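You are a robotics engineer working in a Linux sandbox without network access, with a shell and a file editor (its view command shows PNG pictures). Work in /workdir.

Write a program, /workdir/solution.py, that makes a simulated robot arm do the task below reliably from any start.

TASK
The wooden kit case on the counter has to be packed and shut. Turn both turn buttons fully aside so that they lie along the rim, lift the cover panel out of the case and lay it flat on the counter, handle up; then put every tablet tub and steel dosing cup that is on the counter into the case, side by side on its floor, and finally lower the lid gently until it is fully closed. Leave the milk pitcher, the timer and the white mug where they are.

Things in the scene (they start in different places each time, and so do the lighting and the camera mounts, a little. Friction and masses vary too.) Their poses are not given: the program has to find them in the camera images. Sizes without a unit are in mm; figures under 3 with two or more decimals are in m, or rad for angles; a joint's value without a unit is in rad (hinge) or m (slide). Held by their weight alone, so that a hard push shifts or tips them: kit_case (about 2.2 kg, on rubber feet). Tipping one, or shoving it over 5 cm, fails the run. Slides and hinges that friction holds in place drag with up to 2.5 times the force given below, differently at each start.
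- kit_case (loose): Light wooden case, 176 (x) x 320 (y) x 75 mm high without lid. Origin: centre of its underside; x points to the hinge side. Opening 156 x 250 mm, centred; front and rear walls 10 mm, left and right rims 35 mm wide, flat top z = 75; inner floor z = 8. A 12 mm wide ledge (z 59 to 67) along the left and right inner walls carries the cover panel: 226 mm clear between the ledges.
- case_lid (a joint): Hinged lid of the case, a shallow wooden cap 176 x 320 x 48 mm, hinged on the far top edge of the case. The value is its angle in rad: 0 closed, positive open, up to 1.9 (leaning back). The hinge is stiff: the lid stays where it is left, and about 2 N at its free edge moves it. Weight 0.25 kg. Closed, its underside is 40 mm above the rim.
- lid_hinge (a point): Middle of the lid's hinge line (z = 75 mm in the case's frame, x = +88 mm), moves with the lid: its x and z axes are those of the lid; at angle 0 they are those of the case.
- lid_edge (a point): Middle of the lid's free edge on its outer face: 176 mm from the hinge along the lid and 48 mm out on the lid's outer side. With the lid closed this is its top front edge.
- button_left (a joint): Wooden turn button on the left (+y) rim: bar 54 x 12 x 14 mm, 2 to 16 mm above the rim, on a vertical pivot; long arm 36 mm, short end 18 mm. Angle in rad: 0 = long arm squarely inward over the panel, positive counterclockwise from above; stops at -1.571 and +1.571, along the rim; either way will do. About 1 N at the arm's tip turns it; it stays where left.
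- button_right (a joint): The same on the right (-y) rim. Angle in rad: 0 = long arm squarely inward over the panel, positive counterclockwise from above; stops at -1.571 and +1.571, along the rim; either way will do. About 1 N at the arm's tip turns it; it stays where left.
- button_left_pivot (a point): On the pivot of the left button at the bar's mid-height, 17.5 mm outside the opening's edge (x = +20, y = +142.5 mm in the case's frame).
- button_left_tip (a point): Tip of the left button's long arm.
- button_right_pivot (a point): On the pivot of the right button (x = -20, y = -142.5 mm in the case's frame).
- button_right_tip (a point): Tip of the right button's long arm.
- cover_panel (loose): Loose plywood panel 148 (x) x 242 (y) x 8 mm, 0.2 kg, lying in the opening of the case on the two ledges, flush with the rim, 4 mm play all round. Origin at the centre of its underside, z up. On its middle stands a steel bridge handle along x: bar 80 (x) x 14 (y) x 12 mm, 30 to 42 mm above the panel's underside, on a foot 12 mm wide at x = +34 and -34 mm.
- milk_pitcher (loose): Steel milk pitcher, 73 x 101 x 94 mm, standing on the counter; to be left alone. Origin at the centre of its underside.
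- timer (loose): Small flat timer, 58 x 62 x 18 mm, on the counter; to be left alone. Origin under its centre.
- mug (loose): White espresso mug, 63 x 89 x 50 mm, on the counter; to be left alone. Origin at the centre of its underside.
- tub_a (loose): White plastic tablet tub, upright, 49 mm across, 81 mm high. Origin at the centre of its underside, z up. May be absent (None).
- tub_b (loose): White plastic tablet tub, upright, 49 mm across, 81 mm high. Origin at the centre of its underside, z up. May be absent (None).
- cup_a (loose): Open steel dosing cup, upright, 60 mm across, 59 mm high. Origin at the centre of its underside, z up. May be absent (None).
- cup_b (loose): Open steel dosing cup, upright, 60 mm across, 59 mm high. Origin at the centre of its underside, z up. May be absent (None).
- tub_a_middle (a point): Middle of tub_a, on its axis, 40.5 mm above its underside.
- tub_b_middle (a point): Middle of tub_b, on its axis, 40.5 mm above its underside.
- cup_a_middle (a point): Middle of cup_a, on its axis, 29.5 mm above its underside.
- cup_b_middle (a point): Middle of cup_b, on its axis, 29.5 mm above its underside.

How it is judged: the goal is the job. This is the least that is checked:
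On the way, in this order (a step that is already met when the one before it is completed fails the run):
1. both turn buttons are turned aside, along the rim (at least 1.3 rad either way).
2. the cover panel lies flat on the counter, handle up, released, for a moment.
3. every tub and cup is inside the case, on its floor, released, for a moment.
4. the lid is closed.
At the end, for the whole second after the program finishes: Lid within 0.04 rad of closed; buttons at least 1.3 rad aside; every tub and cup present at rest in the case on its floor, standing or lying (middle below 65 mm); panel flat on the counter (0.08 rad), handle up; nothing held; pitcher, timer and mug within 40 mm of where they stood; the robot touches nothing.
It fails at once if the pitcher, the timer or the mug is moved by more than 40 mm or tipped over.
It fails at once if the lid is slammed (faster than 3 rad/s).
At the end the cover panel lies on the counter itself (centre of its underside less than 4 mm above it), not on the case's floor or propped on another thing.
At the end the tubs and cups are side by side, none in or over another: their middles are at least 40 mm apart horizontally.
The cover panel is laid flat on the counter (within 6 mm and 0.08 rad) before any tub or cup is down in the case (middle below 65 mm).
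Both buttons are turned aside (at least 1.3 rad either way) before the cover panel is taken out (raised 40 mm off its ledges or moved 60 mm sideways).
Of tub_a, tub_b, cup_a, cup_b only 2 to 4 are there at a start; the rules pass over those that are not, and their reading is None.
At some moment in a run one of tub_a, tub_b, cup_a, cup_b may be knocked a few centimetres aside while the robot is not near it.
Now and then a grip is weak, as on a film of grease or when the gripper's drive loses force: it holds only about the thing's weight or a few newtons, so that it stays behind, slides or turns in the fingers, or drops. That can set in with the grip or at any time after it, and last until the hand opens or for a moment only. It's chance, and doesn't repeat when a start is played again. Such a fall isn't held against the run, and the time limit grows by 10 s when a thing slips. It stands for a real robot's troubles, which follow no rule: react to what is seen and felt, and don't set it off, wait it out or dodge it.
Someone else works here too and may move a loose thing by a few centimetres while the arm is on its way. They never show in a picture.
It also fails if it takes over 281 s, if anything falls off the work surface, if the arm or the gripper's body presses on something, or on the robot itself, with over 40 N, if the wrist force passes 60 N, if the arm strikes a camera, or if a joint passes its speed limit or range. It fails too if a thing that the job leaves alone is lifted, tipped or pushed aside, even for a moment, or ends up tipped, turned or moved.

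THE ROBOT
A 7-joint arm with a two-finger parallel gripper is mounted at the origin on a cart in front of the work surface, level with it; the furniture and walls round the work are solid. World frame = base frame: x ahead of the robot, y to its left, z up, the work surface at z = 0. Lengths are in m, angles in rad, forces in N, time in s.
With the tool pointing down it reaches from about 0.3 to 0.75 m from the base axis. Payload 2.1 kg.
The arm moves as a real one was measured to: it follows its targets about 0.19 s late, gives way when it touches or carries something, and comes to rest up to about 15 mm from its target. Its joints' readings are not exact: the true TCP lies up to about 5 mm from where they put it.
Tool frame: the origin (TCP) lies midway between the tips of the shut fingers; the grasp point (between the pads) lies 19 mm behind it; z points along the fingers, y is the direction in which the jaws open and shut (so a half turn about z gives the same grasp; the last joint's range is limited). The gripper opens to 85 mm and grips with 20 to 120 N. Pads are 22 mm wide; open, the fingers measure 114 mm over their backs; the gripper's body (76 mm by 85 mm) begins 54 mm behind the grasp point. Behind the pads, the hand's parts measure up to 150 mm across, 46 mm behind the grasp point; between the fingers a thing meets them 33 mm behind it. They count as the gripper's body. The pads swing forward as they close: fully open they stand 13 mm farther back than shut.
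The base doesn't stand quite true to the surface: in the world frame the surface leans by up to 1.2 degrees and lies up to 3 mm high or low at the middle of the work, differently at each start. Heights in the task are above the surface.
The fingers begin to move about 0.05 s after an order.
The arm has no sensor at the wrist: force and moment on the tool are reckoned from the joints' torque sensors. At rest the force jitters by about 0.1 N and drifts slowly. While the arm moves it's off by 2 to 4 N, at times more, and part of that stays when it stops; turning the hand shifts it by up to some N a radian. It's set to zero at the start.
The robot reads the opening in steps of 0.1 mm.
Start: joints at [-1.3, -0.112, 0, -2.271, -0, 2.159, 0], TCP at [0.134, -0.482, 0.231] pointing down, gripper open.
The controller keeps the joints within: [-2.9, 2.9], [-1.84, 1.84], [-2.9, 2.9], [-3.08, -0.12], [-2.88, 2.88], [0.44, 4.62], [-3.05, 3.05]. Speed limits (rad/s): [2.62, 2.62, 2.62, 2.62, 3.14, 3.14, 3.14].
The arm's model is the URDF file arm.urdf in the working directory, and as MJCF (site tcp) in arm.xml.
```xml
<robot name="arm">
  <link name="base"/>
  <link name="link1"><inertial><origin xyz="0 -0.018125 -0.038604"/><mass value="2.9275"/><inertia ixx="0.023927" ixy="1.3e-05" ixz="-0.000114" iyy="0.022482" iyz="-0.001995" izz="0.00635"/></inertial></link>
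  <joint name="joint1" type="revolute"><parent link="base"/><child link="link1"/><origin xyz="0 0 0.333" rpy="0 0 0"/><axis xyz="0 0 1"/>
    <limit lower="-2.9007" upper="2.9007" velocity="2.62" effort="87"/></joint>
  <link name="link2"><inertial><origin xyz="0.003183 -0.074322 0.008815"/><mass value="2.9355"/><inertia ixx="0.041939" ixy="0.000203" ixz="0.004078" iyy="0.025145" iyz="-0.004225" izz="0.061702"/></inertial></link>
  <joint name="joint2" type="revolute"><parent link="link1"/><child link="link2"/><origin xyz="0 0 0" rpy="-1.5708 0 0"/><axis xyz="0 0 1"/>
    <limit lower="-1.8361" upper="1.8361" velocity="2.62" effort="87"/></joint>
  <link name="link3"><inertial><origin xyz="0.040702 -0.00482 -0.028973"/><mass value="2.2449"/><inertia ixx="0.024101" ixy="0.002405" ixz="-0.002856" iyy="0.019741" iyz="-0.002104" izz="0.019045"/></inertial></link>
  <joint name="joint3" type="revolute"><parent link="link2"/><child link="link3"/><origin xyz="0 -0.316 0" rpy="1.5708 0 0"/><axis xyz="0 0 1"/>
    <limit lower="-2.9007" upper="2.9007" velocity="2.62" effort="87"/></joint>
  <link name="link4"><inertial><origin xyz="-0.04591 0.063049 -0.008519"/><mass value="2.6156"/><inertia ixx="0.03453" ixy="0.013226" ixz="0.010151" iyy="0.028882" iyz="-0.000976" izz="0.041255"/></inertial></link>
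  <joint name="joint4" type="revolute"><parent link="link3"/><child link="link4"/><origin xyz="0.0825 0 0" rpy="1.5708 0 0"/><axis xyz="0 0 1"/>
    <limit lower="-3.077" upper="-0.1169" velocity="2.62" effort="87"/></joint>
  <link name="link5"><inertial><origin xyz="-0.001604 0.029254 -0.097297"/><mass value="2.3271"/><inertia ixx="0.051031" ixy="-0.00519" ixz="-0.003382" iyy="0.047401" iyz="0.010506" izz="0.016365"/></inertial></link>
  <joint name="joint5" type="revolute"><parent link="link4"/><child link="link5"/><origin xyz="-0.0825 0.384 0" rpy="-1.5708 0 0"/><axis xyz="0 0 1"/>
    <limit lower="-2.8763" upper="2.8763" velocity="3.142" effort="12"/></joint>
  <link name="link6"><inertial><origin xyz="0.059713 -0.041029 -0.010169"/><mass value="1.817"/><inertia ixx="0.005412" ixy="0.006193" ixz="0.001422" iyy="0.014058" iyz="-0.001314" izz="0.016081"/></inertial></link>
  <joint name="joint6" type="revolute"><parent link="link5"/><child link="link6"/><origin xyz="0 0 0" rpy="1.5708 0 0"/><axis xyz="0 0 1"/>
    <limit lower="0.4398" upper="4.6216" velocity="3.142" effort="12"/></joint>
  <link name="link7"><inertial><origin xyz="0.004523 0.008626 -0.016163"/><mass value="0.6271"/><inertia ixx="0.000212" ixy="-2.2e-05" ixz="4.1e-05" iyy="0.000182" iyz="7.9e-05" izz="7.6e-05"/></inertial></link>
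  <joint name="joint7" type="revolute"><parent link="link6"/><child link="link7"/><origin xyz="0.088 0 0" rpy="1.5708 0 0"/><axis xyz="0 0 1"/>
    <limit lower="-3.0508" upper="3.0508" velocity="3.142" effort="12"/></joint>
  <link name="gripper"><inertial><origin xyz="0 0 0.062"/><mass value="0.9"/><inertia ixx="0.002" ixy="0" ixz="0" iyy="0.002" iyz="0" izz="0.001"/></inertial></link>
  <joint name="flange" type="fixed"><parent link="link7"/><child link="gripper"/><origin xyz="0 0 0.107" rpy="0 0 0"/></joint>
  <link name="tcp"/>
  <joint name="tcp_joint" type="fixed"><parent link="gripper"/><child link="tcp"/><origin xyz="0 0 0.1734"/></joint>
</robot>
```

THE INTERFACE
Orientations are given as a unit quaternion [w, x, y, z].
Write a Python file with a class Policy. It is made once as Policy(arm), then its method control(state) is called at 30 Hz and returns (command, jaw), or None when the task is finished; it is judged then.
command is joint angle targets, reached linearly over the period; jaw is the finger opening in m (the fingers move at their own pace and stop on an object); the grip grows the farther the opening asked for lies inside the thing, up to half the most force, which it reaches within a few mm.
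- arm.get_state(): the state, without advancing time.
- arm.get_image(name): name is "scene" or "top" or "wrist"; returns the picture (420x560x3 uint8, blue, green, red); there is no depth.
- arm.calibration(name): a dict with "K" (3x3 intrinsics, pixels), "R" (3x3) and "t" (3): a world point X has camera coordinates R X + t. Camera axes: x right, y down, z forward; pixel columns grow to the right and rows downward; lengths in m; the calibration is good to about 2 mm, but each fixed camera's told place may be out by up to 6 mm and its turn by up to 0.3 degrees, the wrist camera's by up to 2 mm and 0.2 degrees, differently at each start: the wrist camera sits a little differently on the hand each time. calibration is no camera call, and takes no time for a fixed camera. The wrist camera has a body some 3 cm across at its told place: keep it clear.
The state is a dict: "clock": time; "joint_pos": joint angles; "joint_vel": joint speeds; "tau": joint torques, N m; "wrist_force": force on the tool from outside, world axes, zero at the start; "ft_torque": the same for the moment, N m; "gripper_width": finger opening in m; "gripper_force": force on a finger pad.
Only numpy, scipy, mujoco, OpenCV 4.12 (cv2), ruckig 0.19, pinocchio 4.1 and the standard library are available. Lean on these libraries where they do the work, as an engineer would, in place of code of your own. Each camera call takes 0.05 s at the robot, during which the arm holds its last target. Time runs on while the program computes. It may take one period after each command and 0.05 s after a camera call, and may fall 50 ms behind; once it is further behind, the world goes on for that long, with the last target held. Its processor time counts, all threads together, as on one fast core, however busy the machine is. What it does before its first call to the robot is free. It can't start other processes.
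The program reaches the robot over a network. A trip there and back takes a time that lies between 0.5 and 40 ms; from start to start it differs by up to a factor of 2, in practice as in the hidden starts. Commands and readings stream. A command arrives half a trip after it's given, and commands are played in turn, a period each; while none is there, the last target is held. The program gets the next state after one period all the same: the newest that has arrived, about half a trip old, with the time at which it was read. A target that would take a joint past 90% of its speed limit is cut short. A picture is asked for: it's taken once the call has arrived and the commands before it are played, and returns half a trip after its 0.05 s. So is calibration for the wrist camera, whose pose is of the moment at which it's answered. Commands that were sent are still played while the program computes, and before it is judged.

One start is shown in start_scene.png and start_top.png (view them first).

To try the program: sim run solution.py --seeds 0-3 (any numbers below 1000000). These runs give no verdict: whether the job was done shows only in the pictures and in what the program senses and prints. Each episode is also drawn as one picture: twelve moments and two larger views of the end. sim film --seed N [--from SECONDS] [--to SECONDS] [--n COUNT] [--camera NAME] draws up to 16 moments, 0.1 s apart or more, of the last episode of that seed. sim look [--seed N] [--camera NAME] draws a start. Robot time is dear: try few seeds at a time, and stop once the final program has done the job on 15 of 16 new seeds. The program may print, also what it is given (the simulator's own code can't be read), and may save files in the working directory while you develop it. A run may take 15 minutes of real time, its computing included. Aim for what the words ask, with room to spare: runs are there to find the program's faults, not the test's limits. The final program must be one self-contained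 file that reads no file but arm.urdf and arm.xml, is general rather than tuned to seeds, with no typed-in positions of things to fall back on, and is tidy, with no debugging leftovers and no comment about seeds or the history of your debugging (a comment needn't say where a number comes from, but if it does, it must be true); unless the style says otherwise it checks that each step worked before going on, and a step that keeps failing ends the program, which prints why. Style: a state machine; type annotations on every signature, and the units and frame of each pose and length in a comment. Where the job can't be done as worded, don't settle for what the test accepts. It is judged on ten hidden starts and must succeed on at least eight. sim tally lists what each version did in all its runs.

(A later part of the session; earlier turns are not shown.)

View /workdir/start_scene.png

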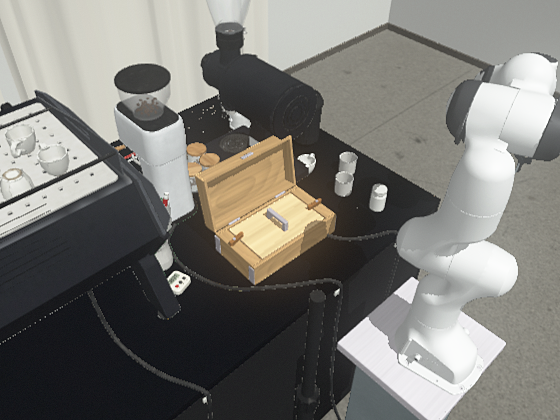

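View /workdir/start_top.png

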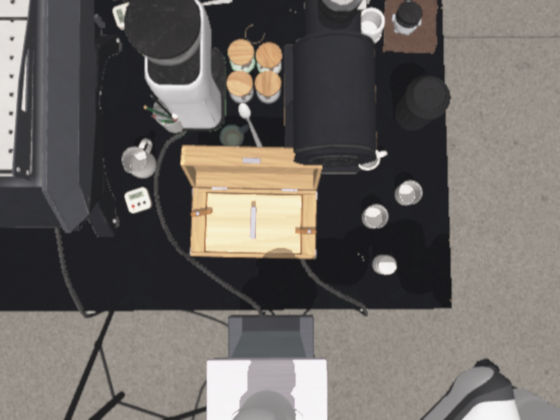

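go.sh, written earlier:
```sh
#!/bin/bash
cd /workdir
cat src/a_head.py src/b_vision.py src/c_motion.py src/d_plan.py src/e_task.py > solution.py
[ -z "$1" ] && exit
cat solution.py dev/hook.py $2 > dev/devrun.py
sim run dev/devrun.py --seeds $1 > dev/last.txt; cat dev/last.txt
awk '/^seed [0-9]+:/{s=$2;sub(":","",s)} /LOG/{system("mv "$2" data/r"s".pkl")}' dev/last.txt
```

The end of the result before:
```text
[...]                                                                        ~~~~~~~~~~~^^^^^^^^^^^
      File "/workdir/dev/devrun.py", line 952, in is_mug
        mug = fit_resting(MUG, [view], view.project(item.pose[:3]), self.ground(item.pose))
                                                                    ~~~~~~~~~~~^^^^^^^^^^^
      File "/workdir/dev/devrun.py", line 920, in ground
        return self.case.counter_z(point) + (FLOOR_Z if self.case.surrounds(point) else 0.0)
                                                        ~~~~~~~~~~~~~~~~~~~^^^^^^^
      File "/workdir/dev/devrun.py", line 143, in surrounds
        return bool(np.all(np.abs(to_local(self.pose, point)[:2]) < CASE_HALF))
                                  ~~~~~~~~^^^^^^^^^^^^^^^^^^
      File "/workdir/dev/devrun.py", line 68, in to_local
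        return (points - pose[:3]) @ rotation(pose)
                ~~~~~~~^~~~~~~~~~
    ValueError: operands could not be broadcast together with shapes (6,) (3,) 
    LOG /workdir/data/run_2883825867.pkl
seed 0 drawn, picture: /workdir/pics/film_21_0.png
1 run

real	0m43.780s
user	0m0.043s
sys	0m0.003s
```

```bash
cd /workdir; python3 dev/lib.py 0; cat > dev/tk.py <<'E'
from lib import *
L=load(sys.argv[1]);a,b=map(float,sys.argv[2:4]);n=int(sys.argv[4]) if len(sys.argv)>4 else 3;r=Robot()
np.set_printoptions(precision=1)
for st,tg,jaw in L['ticks'][::n]:
    if a<=st['clock']<=b:
        c=[x[10] for x in L['views'] if x[0]<=st['clock'] and x[10] is not None][-1];r.state=st
        print('%.2f'%st['clock'],'tgt',to_local(c,tg[:3])*1000,'at',to_local(c,r.pose[:3])*1000,'F',st['wrist_force'],'jaw %.1f %.1f %.1f'%(jaw*1000,st['gripper_width']*1000,st['gripper_force']))
E
python3 dev/tk.py 0 5 12.5 4;python3 dev/tk.py 0 26 34 6
```

View /workdir/pics/w.png

```text
0.0 fit_case [ 0.5045 -0.0058  0.      0.      0.     -0.154 ] 1.769 0.86
0.0 plan_panel_spot [ 0.3885  0.3822  0.      0.      0.     -0.1   ]
3.1 fit_case [ 0.5042 -0.0081  0.0034 -0.0002  0.0011 -0.1528] 1.769 0.95
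3.1 report >>>>>> found the case and cup, cup, tub, tub
3.7 fit_case [ 0.5043 -0.0084  0.0034 -0.0002  0.0011 -0.1528] 1.769 0.95
3.7 find_button 0.19 0.95
7.3 touch above goal 18.2  local [ 0.0031 -0.1141  0.0753] dF [-1.5438  1.1926  3.8816]
11.4 report >>>>>> TURN_BUTTONS: bumped into something
13.9 fit_case [ 0.5022 -0.0125  0.0034 -0.0002  0.0011 -0.1515] 1.769 0.99
13.9 find_button 1.57 0.91
13.9 find_button -0.26 0.89
17.4 touch above goal 21.0  local [0.0531 0.1272 0.078 ] dF [-3.6759 -1.637   6.1158]
23.7 fit_case [ 0.5024 -0.0125  0.0034 -0.0002  0.0011 -0.1515] 1.769 1.00
23.7 find_button 1.57 0.89
23.7 find_button 1.57 0.87
23.7 report >>>>>> buttons at 1.57 and 1.57 rad
   handle_solids [ 0.5051 -0.0094  0.0697 -0.0002  0.0011 -0.148 ] 1.00
32.6 touch above goal 16.8  local [-0.1718  0.3741  0.0228] dF [-1.7136 -2.1238  5.8905]
   handle_solids [ 0.3915  0.3813  0.003   0.0307 -0.0349 -0.1145] 0.84
   handle_solids [ 0.3914  0.3812  0.0033  0.0308 -0.0355 -0.1147] 0.85
   handle_solids [ 0.3914  0.3811  0.0036  0.032  -0.0363 -0.115 ] 0.84
   handle_solids [ 0.3913  0.381   0.004   0.0323 -0.0361 -0.1151] 0.85
36.6 find_panel (array([ 0.3914,  0.3812,  0.0033,  0.0308, -0.0355, -0.1147]), 0.8488372093023255)
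   board_solids [ 0.3903  0.3795  0.0078 -0.0022 -0.0039 -0.1056] 1.00
36.6 report >>>>>> the panel lies flat on the counter
38.4 fit_case [ 0.5023 -0.0124  0.0034 -0.0002  0.0011 -0.1512] 1.769 1.00
38.4 identify v2t tub [0.3854 0.1823 0.028  0.     1.5708 0.1155] 0.25
38.4 identify v2t cup [ 0.5882 -0.3733  0.0327  0.      0.      0.    ] 0.92
38.4 identify v2t cup [ 0.5115 -0.3158  0.0328  0.      0.      0.    ] 0.92
38.4 identify v2t tub [ 0.3829 -0.2891  0.0439  0.      0.      0.    ] 0.94
38.4 identify v2t tub [ 0.4477 -0.3832  0.0438  0.      0.      0.    ] 0.88
38.4 plan_grasp (array([ 0.5146, -0.3166,  0.0249,  0.    , -0.2   , -0.2765]), 0.08399999999999999, 0.0638)
40.8 identify v1w cup [ 0.5126 -0.3184  0.0321  0.      0.      0.    ] 1.00
40.8 identify v1w cup [ 0.5888 -0.3762  0.0326  0.      0.      0.    ] 1.00
40.8 identify v1w tub [ 0.4492 -0.387   0.0429  0.      0.      0.    ] 1.00
5.04 tgt [   2.1 -114.   140.1] at [   1.5 -113.2  141.1] F [-4.9 -2.5 -1.1] jaw 0.0 0.0 0.0
5.17 tgt [   2.1 -114.   140. ] at [   0.9 -115.3  138.5] F [-7.2 -2.8 -0.9] jaw 0.0 0.0 0.0
5.38 tgt [   2.  -113.8  139.5] at [   0.8 -115.   138.5] F [-6.3 -2.  -1.1] jaw 0.0 0.0 0.0
5.52 tgt [   2.  -113.8  134.8] at [   0.7 -115.   138.4] F [-6.  -2.6 -0.9] jaw 0.0 0.0 0.0
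5.65 tgt [   2.  -113.8  125.2] at [   1.4 -115.1  135.3] F [-6.2 -2.2 -0.7] jaw 0.0 0.0 0.0
5.78 tgt [   2.  -113.8  114.6] at [   1.8 -115.3  126.6] F [-5.5 -1.7 -1.1] jaw 0.0 0.0 0.0
5.92 tgt [   2.  -113.8  103.9] at [   1.5 -115.4  115.8] F [-5.6 -3.6 -1.6] jaw 0.0 0.0 0.0
6.05 tgt [   2.  -113.8   93.7] at [   1.5 -115.2  105. ] F [-6.3 -1.7 -1.4] jaw 0.0 0.0 0.0
6.18 tgt [   2.  -113.8   87.3] at [   1.7 -114.8   94.6] F [-5.3 -2.1 -1.8] jaw 0.0 0.0 0.0
6.32 tgt [   2.  -113.8   86. ] at [   2.  -114.5   87.5] F [-6.  -1.1 -1.2] jaw 0.0 0.0 0.0
6.45 tgt [   2.  -113.8   86. ] at [   1.9 -114.5   85.4] F [-5.7 -1.8 -1.1] jaw 0.0 0.0 0.0
6.58 tgt [   2.  -113.8   84.7] at [   1.9 -114.5   85.4] F [-5.8 -1.8 -0.9] jaw 0.0 0.0 0.0
6.72 tgt [   2.  -113.8   81.8] at [   1.9 -114.5   84.7] F [-5.7 -1.1 -1.2] jaw 0.0 0.0 0.0
6.85 tgt [   2.  -113.8   78.4] at [   2.  -114.4   81.8] F [-5.8 -1.2 -2.1] jaw 0.0 0.0 0.0
6.98 tgt [   2.  -113.8   75.1] at [   2.1 -114.1   78.2] F [-6.6 -1.6 -1.6] jaw 0.0 0.0 0.0
7.12 tgt [   2.  -113.8   71.8] at [   2.3 -114.1   75. ] F [-9.6  0.5  7.7] jaw 0.0 -0.0 5.1
7.25 tgt [   2.6 -114.1   75.1] at [   3.1 -114.1   75.2] F [-6.8 -0.7  3. ] jaw 0.0 -0.0 2.4
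7.38 tgt [   2.6 -114.    75.6] at [   3.1 -114.1   75.3] F [-6.3 -1.4  1.4] jaw 0.0 -0.0 1.5
7.52 tgt [   2.3 -113.9   78. ] at [   3.3 -114.1   75.6] F [-4.8 -1.2 -1.4] jaw 0.0 -0.0 0.1
7.65 tgt [   2.1 -113.8   80. ] at [   3.3 -114.1   76.7] F [-4.6 -1.3 -1.8] jaw 0.0 0.0 0.0
7.78 tgt [   2.  -113.8   80.3] at [   2.9 -113.9   77.7] F [-4.7 -0.5 -2.2] jaw 0.0 0.0 0.0
7.92 tgt [   2.  -113.8   80.3] at [   2.6 -113.9   77.8] F [-4.5 -1.  -1.8] jaw 0.0 0.0 0.0
8.05 tgt [   2.  -113.8   80.3] at [   2.5 -113.8   78.2] F [-4.5 -1.1 -1.5] jaw 0.0 0.0 0.0
8.18 tgt [   2.  -113.8   80.3] at [   2.4 -113.8   78.8] F [-5.  -1.5 -1.5] jaw 0.0 0.0 0.0
8.32 tgt [   1.1 -113.9   80.3] at [   2.4 -113.8   79.4] F [-6.  -1.9 -0.6] jaw 0.0 0.0 0.0
8.45 tgt [  -2.2 -114.6   80.3] at [   1.9 -113.7   79.7] F [-5.5 -1.7 -0.7] jaw 0.0 0.0 0.0
8.58 tgt [  -6.7 -114.8   80.3] at [  -1.7 -113.4   79.7] F [-5.5 -2.2 -2.2] jaw 0.0 0.0 0.0
8.72 tgt [ -11.  -113.6   80.3] at [  -5.3 -113.2   80.3] F [-1.6 -2.1 -3.9] jaw 0.0 0.0 1.6
8.85 tgt [ -15.5 -112.4   80.3] at [  -6.4 -112.9   80.8] F [-1.8 -2.3 -3.4] jaw 0.0 0.0 1.6
8.98 tgt [ -20.1 -112.1   80.3] at [  -9.1 -112.7   80.8] F [-2.  -3.9 -2.4] jaw 0.0 0.0 1.6
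9.12 tgt [ -24.7 -112.7   80.3] at [ -13.  -112.4   81.3] F [-1.4 -3.3 -2.5] jaw 0.0 0.0 1.7
9.25 tgt [ -29.1 -114.1   80.3] at [ -17.3 -112.1   82.5] F [-0.7 -2.1 -1.6] jaw 0.0 -0.0 1.8
9.38 tgt [ -33.2 -116.3   80.3] at [ -22.1 -111.9   83.5] F [-4.6 -1.9  1.5] jaw 0.0 0.0 4.2
9.52 tgt [ -36.9 -119.1   80.3] at [ -28.1 -114.2   84.6] F [-1.8 -2.1 -1.1] jaw 0.0 -0.0 1.4
9.65 tgt [ -40.  -122.5   80.3] at [ -33.6 -116.5   84.5] F [-2.5 -2.7  0.2] jaw 0.0 -0.0 1.5
9.78 tgt [ -42.5 -126.5   80.3] at [ -37.8 -119.4   84.3] F [-2.3 -1.9  0.6] jaw 0.0 -0.0 1.6
9.92 tgt [ -43.8 -130.8   80.3] at [ -40.6 -122.9   84.2] F [-1.7 -1.   3.4] jaw 0.0 -0.0 2.0
10.05 tgt [ -44.  -135.4   80.3] at [ -41.1 -125.6   84. ] F [-4.2  3.6  4. ] jaw 0.0 -0.0 3.6
10.18 tgt [ -44.  -140.    80.3] at [ -41.2 -125.8   84. ] F [-1.2  6.4  4.2] jaw 0.0 -0.0 5.5
10.32 tgt [ -44.  -142.9   80.3] at [ -41.2 -125.9   84. ] F [-0.9  7.3  4.7] jaw 0.0 -0.0 6.1
10.45 tgt [ -44.  -143.5   80.3] at [ -41.2 -126.    84. ] F [-0.2  9.6  4.3] jaw 0.0 -0.0 6.9
10.58 tgt [ -44.  -143.5   80.3] at [ -41.2 -126.2   84. ] F [ 0.4 11.1  4. ] jaw 0.0 -0.0 7.6
10.72 tgt [ -44.  -143.5   80.3] at [ -41.3 -126.3   84. ] F [ 0.4 11.3  4.8] jaw 0.0 -0.0 7.6
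10.85 tgt [ -44.  -142.3   80.3] at [ -41.7 -128.3   84. ] F [-0.6 12.4  6.1] jaw 0.0 -0.0 8.1
10.98 tgt [ -44.  -134.1   80.3] at [ -42.  -130.8   83.9] F [-0.5 10.6  4.2] jaw 0.0 -0.0 7.9
11.12 tgt [ -44.  -123.7   89.9] at [ -42.1 -130.5   83.9] F [-2.2  2.9  3.9] jaw 0.0 -0.0 4.4
11.25 tgt [ -44.  -121.5  113. ] at [ -46.1 -130.7   86.3] F [-1.7  3.2 -5.8] jaw 0.0 -0.0 2.7
11.38 tgt [ -44.  -121.5  131.9] at [ -52.9 -134.2   98.5] F [-6.1 -0.8 -1.2] jaw 0.0 -0.0 0.0
11.52 tgt [ -54.8 -137.1  107.4] at [ -55.6 -138.1  115.6] F [-5.6 -2.4 -0.7] jaw 0.0 0.0 0.0
11.65 tgt [ -54.8 -137.1  107.4] at [ -58.2 -141.8  118.8] F [-4.7 -1.9  0.3] jaw 0.0 0.0 0.0
11.78 tgt [ -54.8 -137.1  107.4] at [ -65.6 -148.5  106.1] F [-5.  -2.1 -2.1] jaw 0.0 0.0 0.0
11.92 tgt [ -54.8 -137.1  109.7] at [ -67.1 -149.8   97.5] F [-4.5 -1.  -1.3] jaw 0.0 0.0 0.0
12.05 tgt [ -54.9 -137.1  119. ] at [ -66.3 -149.1   97. ] F [-6.2 -1.9 -2.4] jaw 0.0 0.0 0.0
12.18 tgt [ -54.9 -137.1  132.1] at [ -63.  -147.2  106.4] F [-5.8 -1.5 -3. ] jaw 0.0 0.0 0.0
12.32 tgt [ -54.9 -137.1  138.9] at [ -60.  -145.   121.4] F [-5.4 -1.  -0.8] jaw 0.0 0.0 0.0
12.45 tgt [ -54.9 -137.1  139.9] at [ -58.1 -143.2  131.9] F [-5.6 -1.6 -1.2] jaw 0.0 0.0 0.0
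26.12 tgt [  2.1   3.4 122.7] at [  2.1   2.9 130.4] F [-5.9 -2.5  0.8] jaw 45.0 45.0 0.0
26.32 tgt [  2.1   3.4 106.9] at [  2.1   3.  118.3] F [-7.  -2.4  0.6] jaw 45.0 45.0 0.0
26.52 tgt [ 2.1  3.4 91.8] at [  2.    3.1 102.1] F [-5.4 -1.4 -0.1] jaw 45.0 45.0 0.0
26.72 tgt [ 2.1  3.4 86.4] at [ 2.   3.2 88.7] F [-5.9 -2.2 -1. ] jaw 45.0 45.0 0.0
26.92 tgt [ 2.1  3.4 86.3] at [ 2.   3.2 85.7] F [-6.2 -2.9 -0.2] jaw 5.0 45.0 0.0
27.12 tgt [ 2.1  3.4 86.3] at [ 2.   3.4 85.7] F [-5.7 -2.3 -1.1] jaw 5.0 21.7 0.0
27.32 tgt [ 2.1  3.4 86.4] at [ 2.1  3.5 85.9] F [-5.4 -1.7 -1.7] jaw 5.0 12.8 60.5
27.52 tgt [ 2.1  3.4 91.5] at [ 2.1  3.5 85.9] F [-5.2 -1.6 -2. ] jaw 5.0 12.8 60.5
27.72 tgt [  2.1   3.4 106.4] at [ 1.3  3.4 89.5] F [-5.7 -1.9 -3.3] jaw 5.0 12.8 60.4
27.92 tgt [  2.1   3.4 122.2] at [  0.9   3.3 103.3] F [-6.4 -2.1 -3. ] jaw 5.0 12.8 60.4
28.12 tgt [  2.1   3.4 131.4] at [  1.4   3.5 121.1] F [-6.7 -1.2 -1.8] jaw 5.0 12.8 60.4
28.32 tgt [  2.1   3.4 132. ] at [  1.5   3.5 130.4] F [-5.7 -1.8 -1.9] jaw 5.0 12.8 60.4
28.52 tgt [  1.2   7.3 132. ] at [  1.4   3.7 131.5] F [-5.  -2.6 -2.6] jaw 5.0 12.8 60.4
28.72 tgt [ -4.5  33.2 132. ] at [  0.1  12.6 131.6] F [-4.6 -3.3 -3. ] jaw 5.0 12.8 60.4
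28.92 tgt [-14.7  79.2 132. ] at [ -6.1  45.5 131.9] F [-4.9 -2.4 -2.7] jaw 5.0 12.8 60.4
29.12 tgt [-25.6 128.  132. ] at [-18.   93.1 132.4] F [-5.9 -1.4 -1.2] jaw 5.0 12.8 60.4
29.32 tgt [-45.3 173.1 132. ] at [-31.2 141.6 133.4] F [-5.6 -1.1 -2.5] jaw 5.0 12.8 60.4
29.52 tgt [-72.1 215.3 132. ] at [-53.5 186.4 133.2] F [-6.8 -1.4 -1.7] jaw 5.0 12.8 60.4
29.72 tgt [-98.9 257.5 132. ] at [-80.7 228.8 132.6] F [-6.1 -1.3 -2.5] jaw 5.0 12.8 60.4
29.92 tgt [-125.7  299.6  131.9] at [-108.5  270.2  132.4] F [-5.5 -2.2 -2.2] jaw 5.0 12.8 60.4
30.12 tgt [-151.7  340.6  131.9] at [-135.5  311.8  132.5] F [-6.3 -0.9 -2.2] jaw 5.0 12.8 60.4
30.32 tgt [-168.7  367.4  131.9] at [-160.3  350.8  132.6] F [-7.  -1.4 -2.3] jaw 5.0 12.8 60.4
30.52 tgt [-172.2  372.9  131.9] at [-174.   372.   132.6] F [-6.9 -2.1 -1.9] jaw 5.0 12.8 60.4
30.72 tgt [-172.2  373.   131.7] at [-175.3  374.7  132.3] F [-5.9 -2.  -1.6] jaw 5.0 12.8 60.4
30.92 tgt [-172.2  373.   122.7] at [-175.4  374.3  131.4] F [-6.8 -2.5 -0.9] jaw 5.0 12.8 60.4
31.12 tgt [-172.2  373.    96. ] at [-174.4  374.3  118.1] F [-5.3 -2.5 -1.2] jaw 5.0 12.8 60.4
31.32 tgt [-172.2  373.    66. ] at [-172.9  374.7   89.3] F [-6.3 -2.2 -2.3] jaw 5.0 12.8 60.4
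31.52 tgt [-172.1  373.    40. ] at [-172.4  374.5   58.4] F [-6.4 -0.8 -1. ] jaw 5.0 12.8 60.4
31.72 tgt [-172.1  373.    32.1] at [-172.4  374.2   35.3] F [-6.6 -1.6 -2.7] jaw 5.0 12.8 60.4
31.92 tgt [-172.1  373.    31.8] at [-172.5  373.9   30.6] F [-5.  -2.  -2.1] jaw 5.0 12.8 60.4
32.12 tgt [-172.1  373.    28.6] at [-172.4  373.5   30.4] F [-5.3 -2.4 -1.9] jaw 5.0 12.8 60.4
32.32 tgt [-172.1  373.    23.6] at [-172.2  373.7   27. ] F [-6.4 -1.2 -2.1] jaw 5.0 12.8 60.4
32.52 tgt [-172.2  373.6   22.7] at [-172.   373.8   22.9] F [-6.2 -2.6 -1.3] jaw 5.0 12.8 60.5
32.72 tgt [-172.2  373.6   22.7] at [-171.8  374.    22.8] F [-6.5 -3.3 -0.5] jaw 45.0 16.3 0.0
32.92 tgt [-172.2  373.6   22.7] at [-171.6  373.9   22.8] F [-7.4 -2.7  0.6] jaw 45.0 44.5 0.0
33.12 tgt [-172.2  373.6   22.7] at [-171.6  373.9   22.8] F [-7.4 -2.3  0.8] jaw 45.0 45.0 0.0
33.32 tgt [-172.2  373.6   26.7] at [-171.6  373.9   22.8] F [-6.7 -2.4  0.5] jaw 45.0 45.0 0.0
33.52 tgt [-172.2  373.6   53.1] at [-170.8  375.    30.5] F [-6.3 -1.8 -1.9] jaw 45.0 45.0 0.0
33.72 tgt [-172.3  373.5   99.2] at [-170.8  375.1   63.5] F [-6.7 -1.6 -1.7] jaw 45.0 45.0 0.0
33.92 tgt [-172.3  373.5  132.3] at [-171.4  374.5  109.7] F [-7.1 -1.6  0.6] jaw 45.0 45.0 0.0
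```

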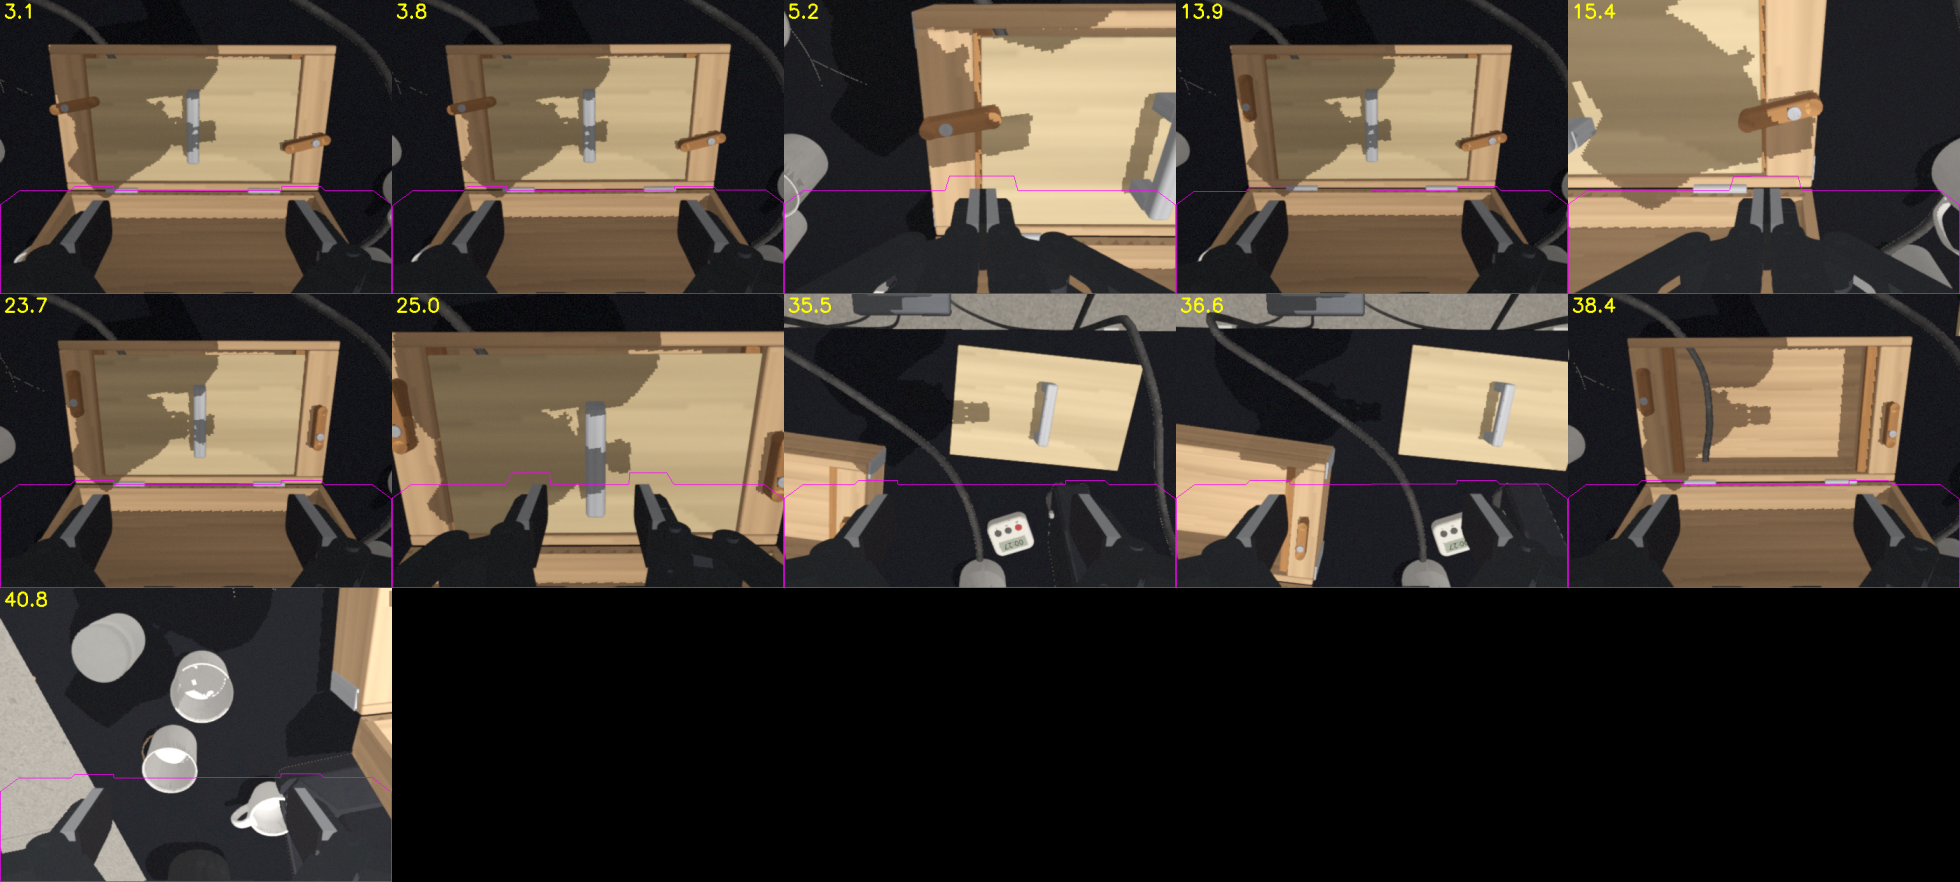

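```bash
cd /workdir; PYTHONPATH=dev python3 - <<'E'
from ed import ed
ed('b_vision.py',("solids = [box((-0.04, 0.04), (-0.045, 0.045), (0.073, 0.09))]","solids = [box((-0.012, 0.03), (-0.045, 0.045), (0.07, 0.074))]"),
("tip = 0.013 * (width / JAW_OPEN) ** 2 - 0.003","tip = 0.013 * (width / JAW_OPEN) ** 2 - 0.001"),
("np.abs(to_local(self.pose, point)[:2])","np.abs(to_local(self.pose, point[:3])[:2])"),
("0.0015, 0, 0, 0 if lying","0.002, 0, 0, 0 if lying"))
ed('d_plan.py',("[0.011, 0.007]","[0.011, 0.009]"))
ed('c_motion.py',(('        start = self.force\n','def time_path'),'''        force, trim = self.force, self.trim.copy()
        for pose in time_path([self.target, *waypoints], speed):
            change = self.force - force
            if np.linalg.norm(change) > BUMP or (along is not None and change @ along > limit):
                self.hold_here(trim)
                return False
            if abort is not None and abort():
                return False
            self.target = pose
            self.plan.append(self.inverse(pose, self.plan[-1]))
            yield
        return True

    def press(self, waypoints: Sequence[Array], speed: float, limit: float, along: Array) -> Steps[bool]:
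        """Move into contact as in `move`, then stop pushing; return whether it was felt."""
        trim = self.trim.copy()
        felt = not (yield from self.move([*waypoints], speed, limit, along))
        if not felt:
            yield from self.wait(0.2)
            self.hold_here(trim)
        yield from self.wait(0.15)
        return felt


'''),
('''    def hold_here(self) -> None:
        """Drop the plan and stay at the measured pose."""
''','''    def hold_here(self, trim: Array) -> None:
        """Drop the plan and stay at the measured pose, with the integral (rad) set back."""
        self.trim = trim
'''),("self.hold_here()","self.hold_here(self.trim)"),("[*waypoints], speed, limit","waypoints, speed, limit"))
ed('e_task.py',
('''        yield from self.robot.move([goal], TOUCH, limit, UP)
        yield from self.robot.wait(0.15)
''','''        yield from self.robot.press([goal], TOUCH, limit, UP)
'''),
('''        yield from robot.move(sweep, 0.035, 8.0, side * rotation(self.case.pose)[:, 1])
        yield from robot.wait(0.2)
        yield from self.go([button_push(self.case, side, np.pi / 2, 0.008, z) for z in (height, 0.14)], CARRY)
''','''        yield from robot.press(sweep, 0.03, 6.0, -side * rotation(self.case.pose)[:, 1])
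        yield from self.go([button_push(self.case, side, np.pi / 2, 0.006, height + 0.003)], SLOW)
'''),
("height = touched + 0.005","self.level_case(side, touched - FINGER_HALF[0] * np.sin(LEAN) - RIM_Z)\n        height = RIM_Z + 0.0065"),
("yield from self.look_from(button_push(self.case, side, turn, 0.009, 0.14), jaw=0.0)","yield from self.travel(button_push(self.case, side, turn, 0.009, 0.14), jaw=0.0)\n        yield from robot.settle(0.003)"),
('''    def grasp_panel''','''    def level_case(self, side: int, error: float) -> None:
        """Correct the case's pose: the rim on one side was felt `error` (m) higher than seen."""
        lever = 0.12         # m, case y of the touch; the other side stays where it is
        self.case.pose = compose(self.case.pose, np.array([0, 0, error / 2, side * error / (2 * lever), 0, 0]))

    def grasp_panel'''),
("[0.01, 0.01, 0.002, 0, 0, 0 if item","[0.01, 0.01, 0.003, 0, 0, 0 if item"))
E
dev/go.sh 0; python3 dev/lib.py 0 | grep -v v2t
```

View /workdir/pics/w.png

```text
seed 0: ran (114.81 s, 2.83 s of it while the program computed)
  peaks (forces smoothed over 0.04 s; joint_speed as a share of its limit): {'wrist_N': 12.33, 'joint_speed': 0.42}; upsets: ['tub_a knocked at 49.5 s']
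  printed:
       3.1 s  found the case and cup, cup, tub, tub
      23.4 s  buttons at 1.57 and 1.57 rad
      36.5 s  the panel lies flat on the counter
      51.7 s  set a cup down in the case
      67.5 s  set a cup down in the case
      82.9 s  set a tub down in the case
      98.1 s  set a tub down in the case
     100.4 s  4 items are in the case, none on the counter
     112.8 s  done: 4 items packed, lid closed
    LOG /workdir/data/run_3047931806.pkl
seed 0 drawn, picture: /workdir/pics/film_22_0.png
1 run
0.0 fit_case [ 0.5045 -0.0058  0.      0.      0.     -0.154 ] 1.769 0.86
0.0 plan_panel_spot [ 0.3885  0.3822  0.      0.      0.     -0.1   ]
3.1 fit_case [ 0.5042 -0.0081  0.0034 -0.0009  0.0013 -0.1526] 1.769 0.95
3.1 report >>>>>> found the case and cup, cup, tub, tub
3.7 fit_case [ 0.5042 -0.0084  0.0034 -0.0009  0.0013 -0.153 ] 1.769 0.96
3.7 find_button 0.19 0.93
7.2 touch above goal 18.2  local [ 0.0036 -0.1142  0.0752] dF [-2.613   1.1857  5.3044]
11.1 find_button -0.26 0.89
15.9 touch above goal 21.1  local [0.0538 0.1273 0.0781] dF [-2.8374  0.8755  5.1433]
23.3 fit_case [ 0.5041 -0.008   0.0028  0.0113  0.0013 -0.1537] 1.769 1.00
23.3 find_button 1.57 0.91
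23.3 find_button 1.57 0.85
23.3 report >>>>>> buttons at 1.57 and 1.57 rad
   handle_solids [ 0.507  -0.0044  0.0684  0.0113  0.0013 -0.1464] 0.98
32.5 touch above goal 11.6  local [-0.1742  0.3692  0.0176] dF [-1.1282 -0.1036  5.495 ]
   handle_solids [ 0.3907  0.3811  0.0028  0.0304 -0.0335 -0.1145] 0.84
   handle_solids [ 0.3907  0.3811  0.0031  0.0312 -0.0337 -0.1146] 0.84
   handle_solids [ 0.3906  0.381   0.0035  0.0323 -0.0345 -0.1149] 0.84
   handle_solids [ 0.3906  0.3808  0.004   0.0325 -0.034  -0.1144] 0.85
36.4 find_panel (array([ 0.3906,  0.3808,  0.004 ,  0.0325, -0.034 , -0.1144]), 0.8488372093023255)
   board_solids [ 0.3896  0.3793  0.0078 -0.0012 -0.0035 -0.105 ] 1.00
36.4 report >>>>>> the panel lies flat on the counter
38.2 fit_case [ 0.5041 -0.0075  0.0028  0.0113  0.0013 -0.1532] 1.769 1.00
38.2 plan_grasp (array([ 0.5153, -0.3181,  0.0209,  0.    , -0.2   , -0.2772]), 0.08399999999999999, 0.0687)
40.6 identify v1w cup [ 0.5132 -0.3185  0.0304  0.      0.      0.    ] 1.00
40.6 identify v1w cup [ 0.5905 -0.377   0.0286  0.      0.      0.    ] 1.00
40.6 identify v1w tub [ 0.4493 -0.3877  0.0413  0.      0.      0.    ] 1.00
40.6 identify v1w cup [ 0.6952 -0.29    0.0296  0.      1.5708  0.9771] 0.43
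40.6 plan_grasp (array([ 0.5164, -0.3182,  0.0225,  0.    , -0.2   ,  0.1222]), 0.08399999999999999, 0.0175)
44.4 plan_slot (array([-0.032,  0.048,  0.008]), 0.0, np.float64(0.00811556004512392))
45.8 held_pose (array([ 0.0022,  0.0008, -0.0041,  0.    , -0.0027,  0.    ]), 0.8205128205128205)
48.4 held_pose (array([ 0.003 ,  0.0008, -0.0068,  0.    , -0.0129,  0.    ]), 0.9545454545454546)
48.4 fit_case [ 0.5061 -0.0037  0.0028  0.0113  0.0013 -0.1483] 1.769 0.98
51.4 touch above goal 3.8  local [-0.0331  0.0482  0.0307] dF [-0.2298 -0.4362  2.1268]
51.7 report >>>>>> set a cup down in the case
54.1 fit_case [ 0.504  -0.008   0.0028  0.0113  0.0013 -0.1535] 1.769 1.00
54.1 identify v1w cup [0.478  0.0454 0.0397 0.     0.     0.    ] 1.00
54.1 plan_grasp (array([ 0.5922, -0.3759,  0.0202,  0.    , -0.2   , -0.2834]), 0.08399999999999999, 0.1098)
56.7 identify v1w cup [ 0.5892 -0.3765  0.03    0.      0.      0.    ] 1.00
56.7 identify v1w cup [ 0.7029 -0.2807  0.0297  0.      1.5708  2.4316] 0.40
56.7 plan_grasp (array([ 0.5922, -0.3774,  0.0221,  0.    , -0.2   , -0.2843]), 0.08399999999999999, 0.0588)
60.4 plan_slot (array([-0.032, -0.048,  0.008]), 0.0, np.float64(0.010245848274255037))
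61.8 held_pose (array([ 0.0016,  0.0006, -0.0054,  0.    ,  0.0038,  0.    ]), 0.9523809523809523)
64.1 held_pose (array([ 0.0025,  0.0006, -0.0069,  0.    ,  0.0175,  0.    ]), 0.9523809523809523)
64.1 fit_case [ 0.5056 -0.0037  0.0028  0.0113  0.0013 -0.1471] 1.769 0.98
67.2 touch above goal 4.0  local [-0.0323 -0.0478  0.0309] dF [-0.2097  0.9655  3.5288]
67.5 report >>>>>> set a cup down in the case
69.8 fit_case [ 0.5039 -0.008   0.0028  0.0113  0.0013 -0.1534] 1.769 1.00
69.8 identify v1w cup [0.478  0.0454 0.0396 0.     0.     0.    ] 1.00
69.8 identify v1w cup [ 0.4633 -0.0521  0.0408  0.      0.      0.    ] 1.00
69.8 plan_grasp (array([ 0.3178, -0.2809,  0.0431,  0.    , -0.2   , -0.3633]), 0.07300000000000001, 0.0874)
72.2 identify v1w tub [ 0.3159 -0.2817  0.0421  0.      0.      0.    ] 1.00
72.2 identify v1w tub [ 0.4498 -0.3877  0.0394  0.      0.      0.    ] 1.00
72.2 plan_grasp (array([ 0.3188, -0.2828,  0.0452,  0.    , -0.2   , -0.3641]), 0.07300000000000001, 0.089)
75.6 plan_slot (array([0.036, 0.052, 0.008]), 0.0, np.float64(0.015389124989400864))
76.9 held_pose (array([ 0.0008,  0.0009,  0.0006,  0.    , -0.0126,  0.    ]), 0.9512195121951219)
79.3 held_pose (array([ 0.0023,  0.0006, -0.0048,  0.    ,  0.0764,  0.    ]), 0.5454545454545454)
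79.3 fit_case [ 0.5057 -0.004   0.0028  0.0113  0.0013 -0.1485] 1.769 0.98
82.6 touch above goal 10.5  local [0.0393 0.0538 0.0532] dF [-0.4423 -1.2692  4.8683]
82.8 report >>>>>> set a tub down in the case
85.2 fit_case [ 0.5041 -0.008   0.0028  0.0113  0.0013 -0.1534] 1.769 1.00
85.2 identify v1w cup [0.4781 0.0454 0.0396 0.     0.     0.    ] 1.00
85.2 identify v1w cup [ 0.4635 -0.0521  0.0408  0.      0.      0.    ] 1.00
85.2 identify v1w tub [0.5516 0.0387 0.0509 0.     0.     0.    ] 1.00
85.2 plan_grasp (array([ 0.4514, -0.3865,  0.042 ,  0.    , -0.2   , -0.355 ]), 0.07300000000000001, 0.1501)
87.6 identify v1w tub [ 0.4489 -0.3878  0.041   0.      0.      0.    ] 1.00
87.6 plan_grasp (array([ 0.4519, -0.3889,  0.0442,  0.    , -0.2   , -0.3562]), 0.07300000000000001, 0.1528)
91.0 plan_slot (array([ 0.036, -0.052,  0.008]), 0.0, np.float64(0.014894924573434741))
92.3 held_pose (array([0.0007, 0.0007, 0.0006, 0.    , 0.0066, 0.    ]), 0.975609756097561)
94.5 held_pose (array([ 0.0017,  0.0003, -0.0068,  0.    ,  0.3006,  0.    ]), 0.46)
94.5 fit_case [ 0.5055 -0.004   0.0028  0.0113  0.0013 -0.1477] 1.769 1.00
97.8 touch above goal 10.3  local [ 0.0391 -0.0503  0.053 ] dF [-1.6036  1.3794  2.5419]
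98.1 report >>>>>> set a tub down in the case
100.4 fit_case [ 0.5041 -0.008   0.0028  0.0113  0.0013 -0.1535] 1.769 1.00
100.4 identify v1w cup [0.4781 0.0455 0.0398 0.     0.     0.    ] 0.99
100.4 identify v1w cup [ 0.4635 -0.0522  0.0407  0.      0.      0.    ] 0.99
100.4 identify v1w tub [ 0.5346 -0.0649  0.0512  0.      0.      0.    ] 1.00
100.4 identify v1w tub [0.5516 0.0387 0.051  0.     0.     0.    ] 1.00
100.4 report >>>>>> 4 items are in the case, none on the counter
101.3 fit_case [ 0.504  -0.0081  0.0028  0.0113  0.0013 -0.1536] 1.769 1.00
101.3 fit_case [ 0.5041 -0.008   0.0028  0.0113  0.0013 -0.1521] 1.763 0.86
101.3 fit_case [ 0.5042 -0.0078  0.0028  0.0113  0.0013 -0.1534] 0.043 0.49
101.3 fit_case [ 0.5042 -0.0079  0.0028  0.0113  0.0013 -0.1529] 0.289 0.50
101.3 fit_case [ 0.5041 -0.0079  0.0028  0.0113  0.0013 -0.1528] 0.297 0.50
101.3 fit_case [ 0.5041 -0.0079  0.0028  0.0113  0.0013 -0.1529] 0.303 0.49
101.3 fit_case [ 0.5041 -0.008   0.0028  0.0113  0.0013 -0.1533] 0.969 0.55
101.3 fit_case [ 0.5041 -0.008   0.0028  0.0113  0.0013 -0.1531] 1.281 0.65
101.3 fit_case [ 0.5041 -0.008   0.0028  0.0113  0.0013 -0.1528] 1.695 0.72
101.3 fit_case [ 0.5041 -0.008   0.0028  0.0113  0.0013 -0.152 ] 1.763 0.86
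109.6 touch above goal 14.8  local [-0.0582  0.0702  0.125 ] dF [-5.0552  0.2684  8.1381]
112.8 fit_case [ 0.5025 -0.0072  0.0028  0.0113  0.0013 -0.1496] 1.786 0.43
112.8 fit_case [ 0.5026 -0.0072  0.0028  0.0113  0.0013 -0.1496] 0.018 0.95
112.8 fit_case [ 0.5026 -0.0072  0.0028  0.0113  0.0013 -0.1498] 0.039 0.94
112.8 fit_case [ 0.5026 -0.0072  0.0028  0.0113  0.0013 -0.1497] 0.050 0.94
112.8 fit_case [ 0.5025 -0.0072  0.0028  0.0113  0.0013 -0.1497] 0.068 0.91
112.8 fit_case [ 0.5025 -0.0072  0.0028  0.0113  0.0013 -0.1495] 0.862 0.45
112.8 fit_case [ 0.5025 -0.0072  0.0028  0.0113  0.0013 -0.1497] 1.128 0.44
112.8 fit_case [ 0.5025 -0.0072  0.0028  0.0113  0.0013 -0.1496] 1.460 0.44
112.8 fit_case [ 0.5025 -0.0073  0.0028  0.0113  0.0013 -0.1496] 1.806 0.43
112.8 report >>>>>> done: 4 items packed, lid closed
```

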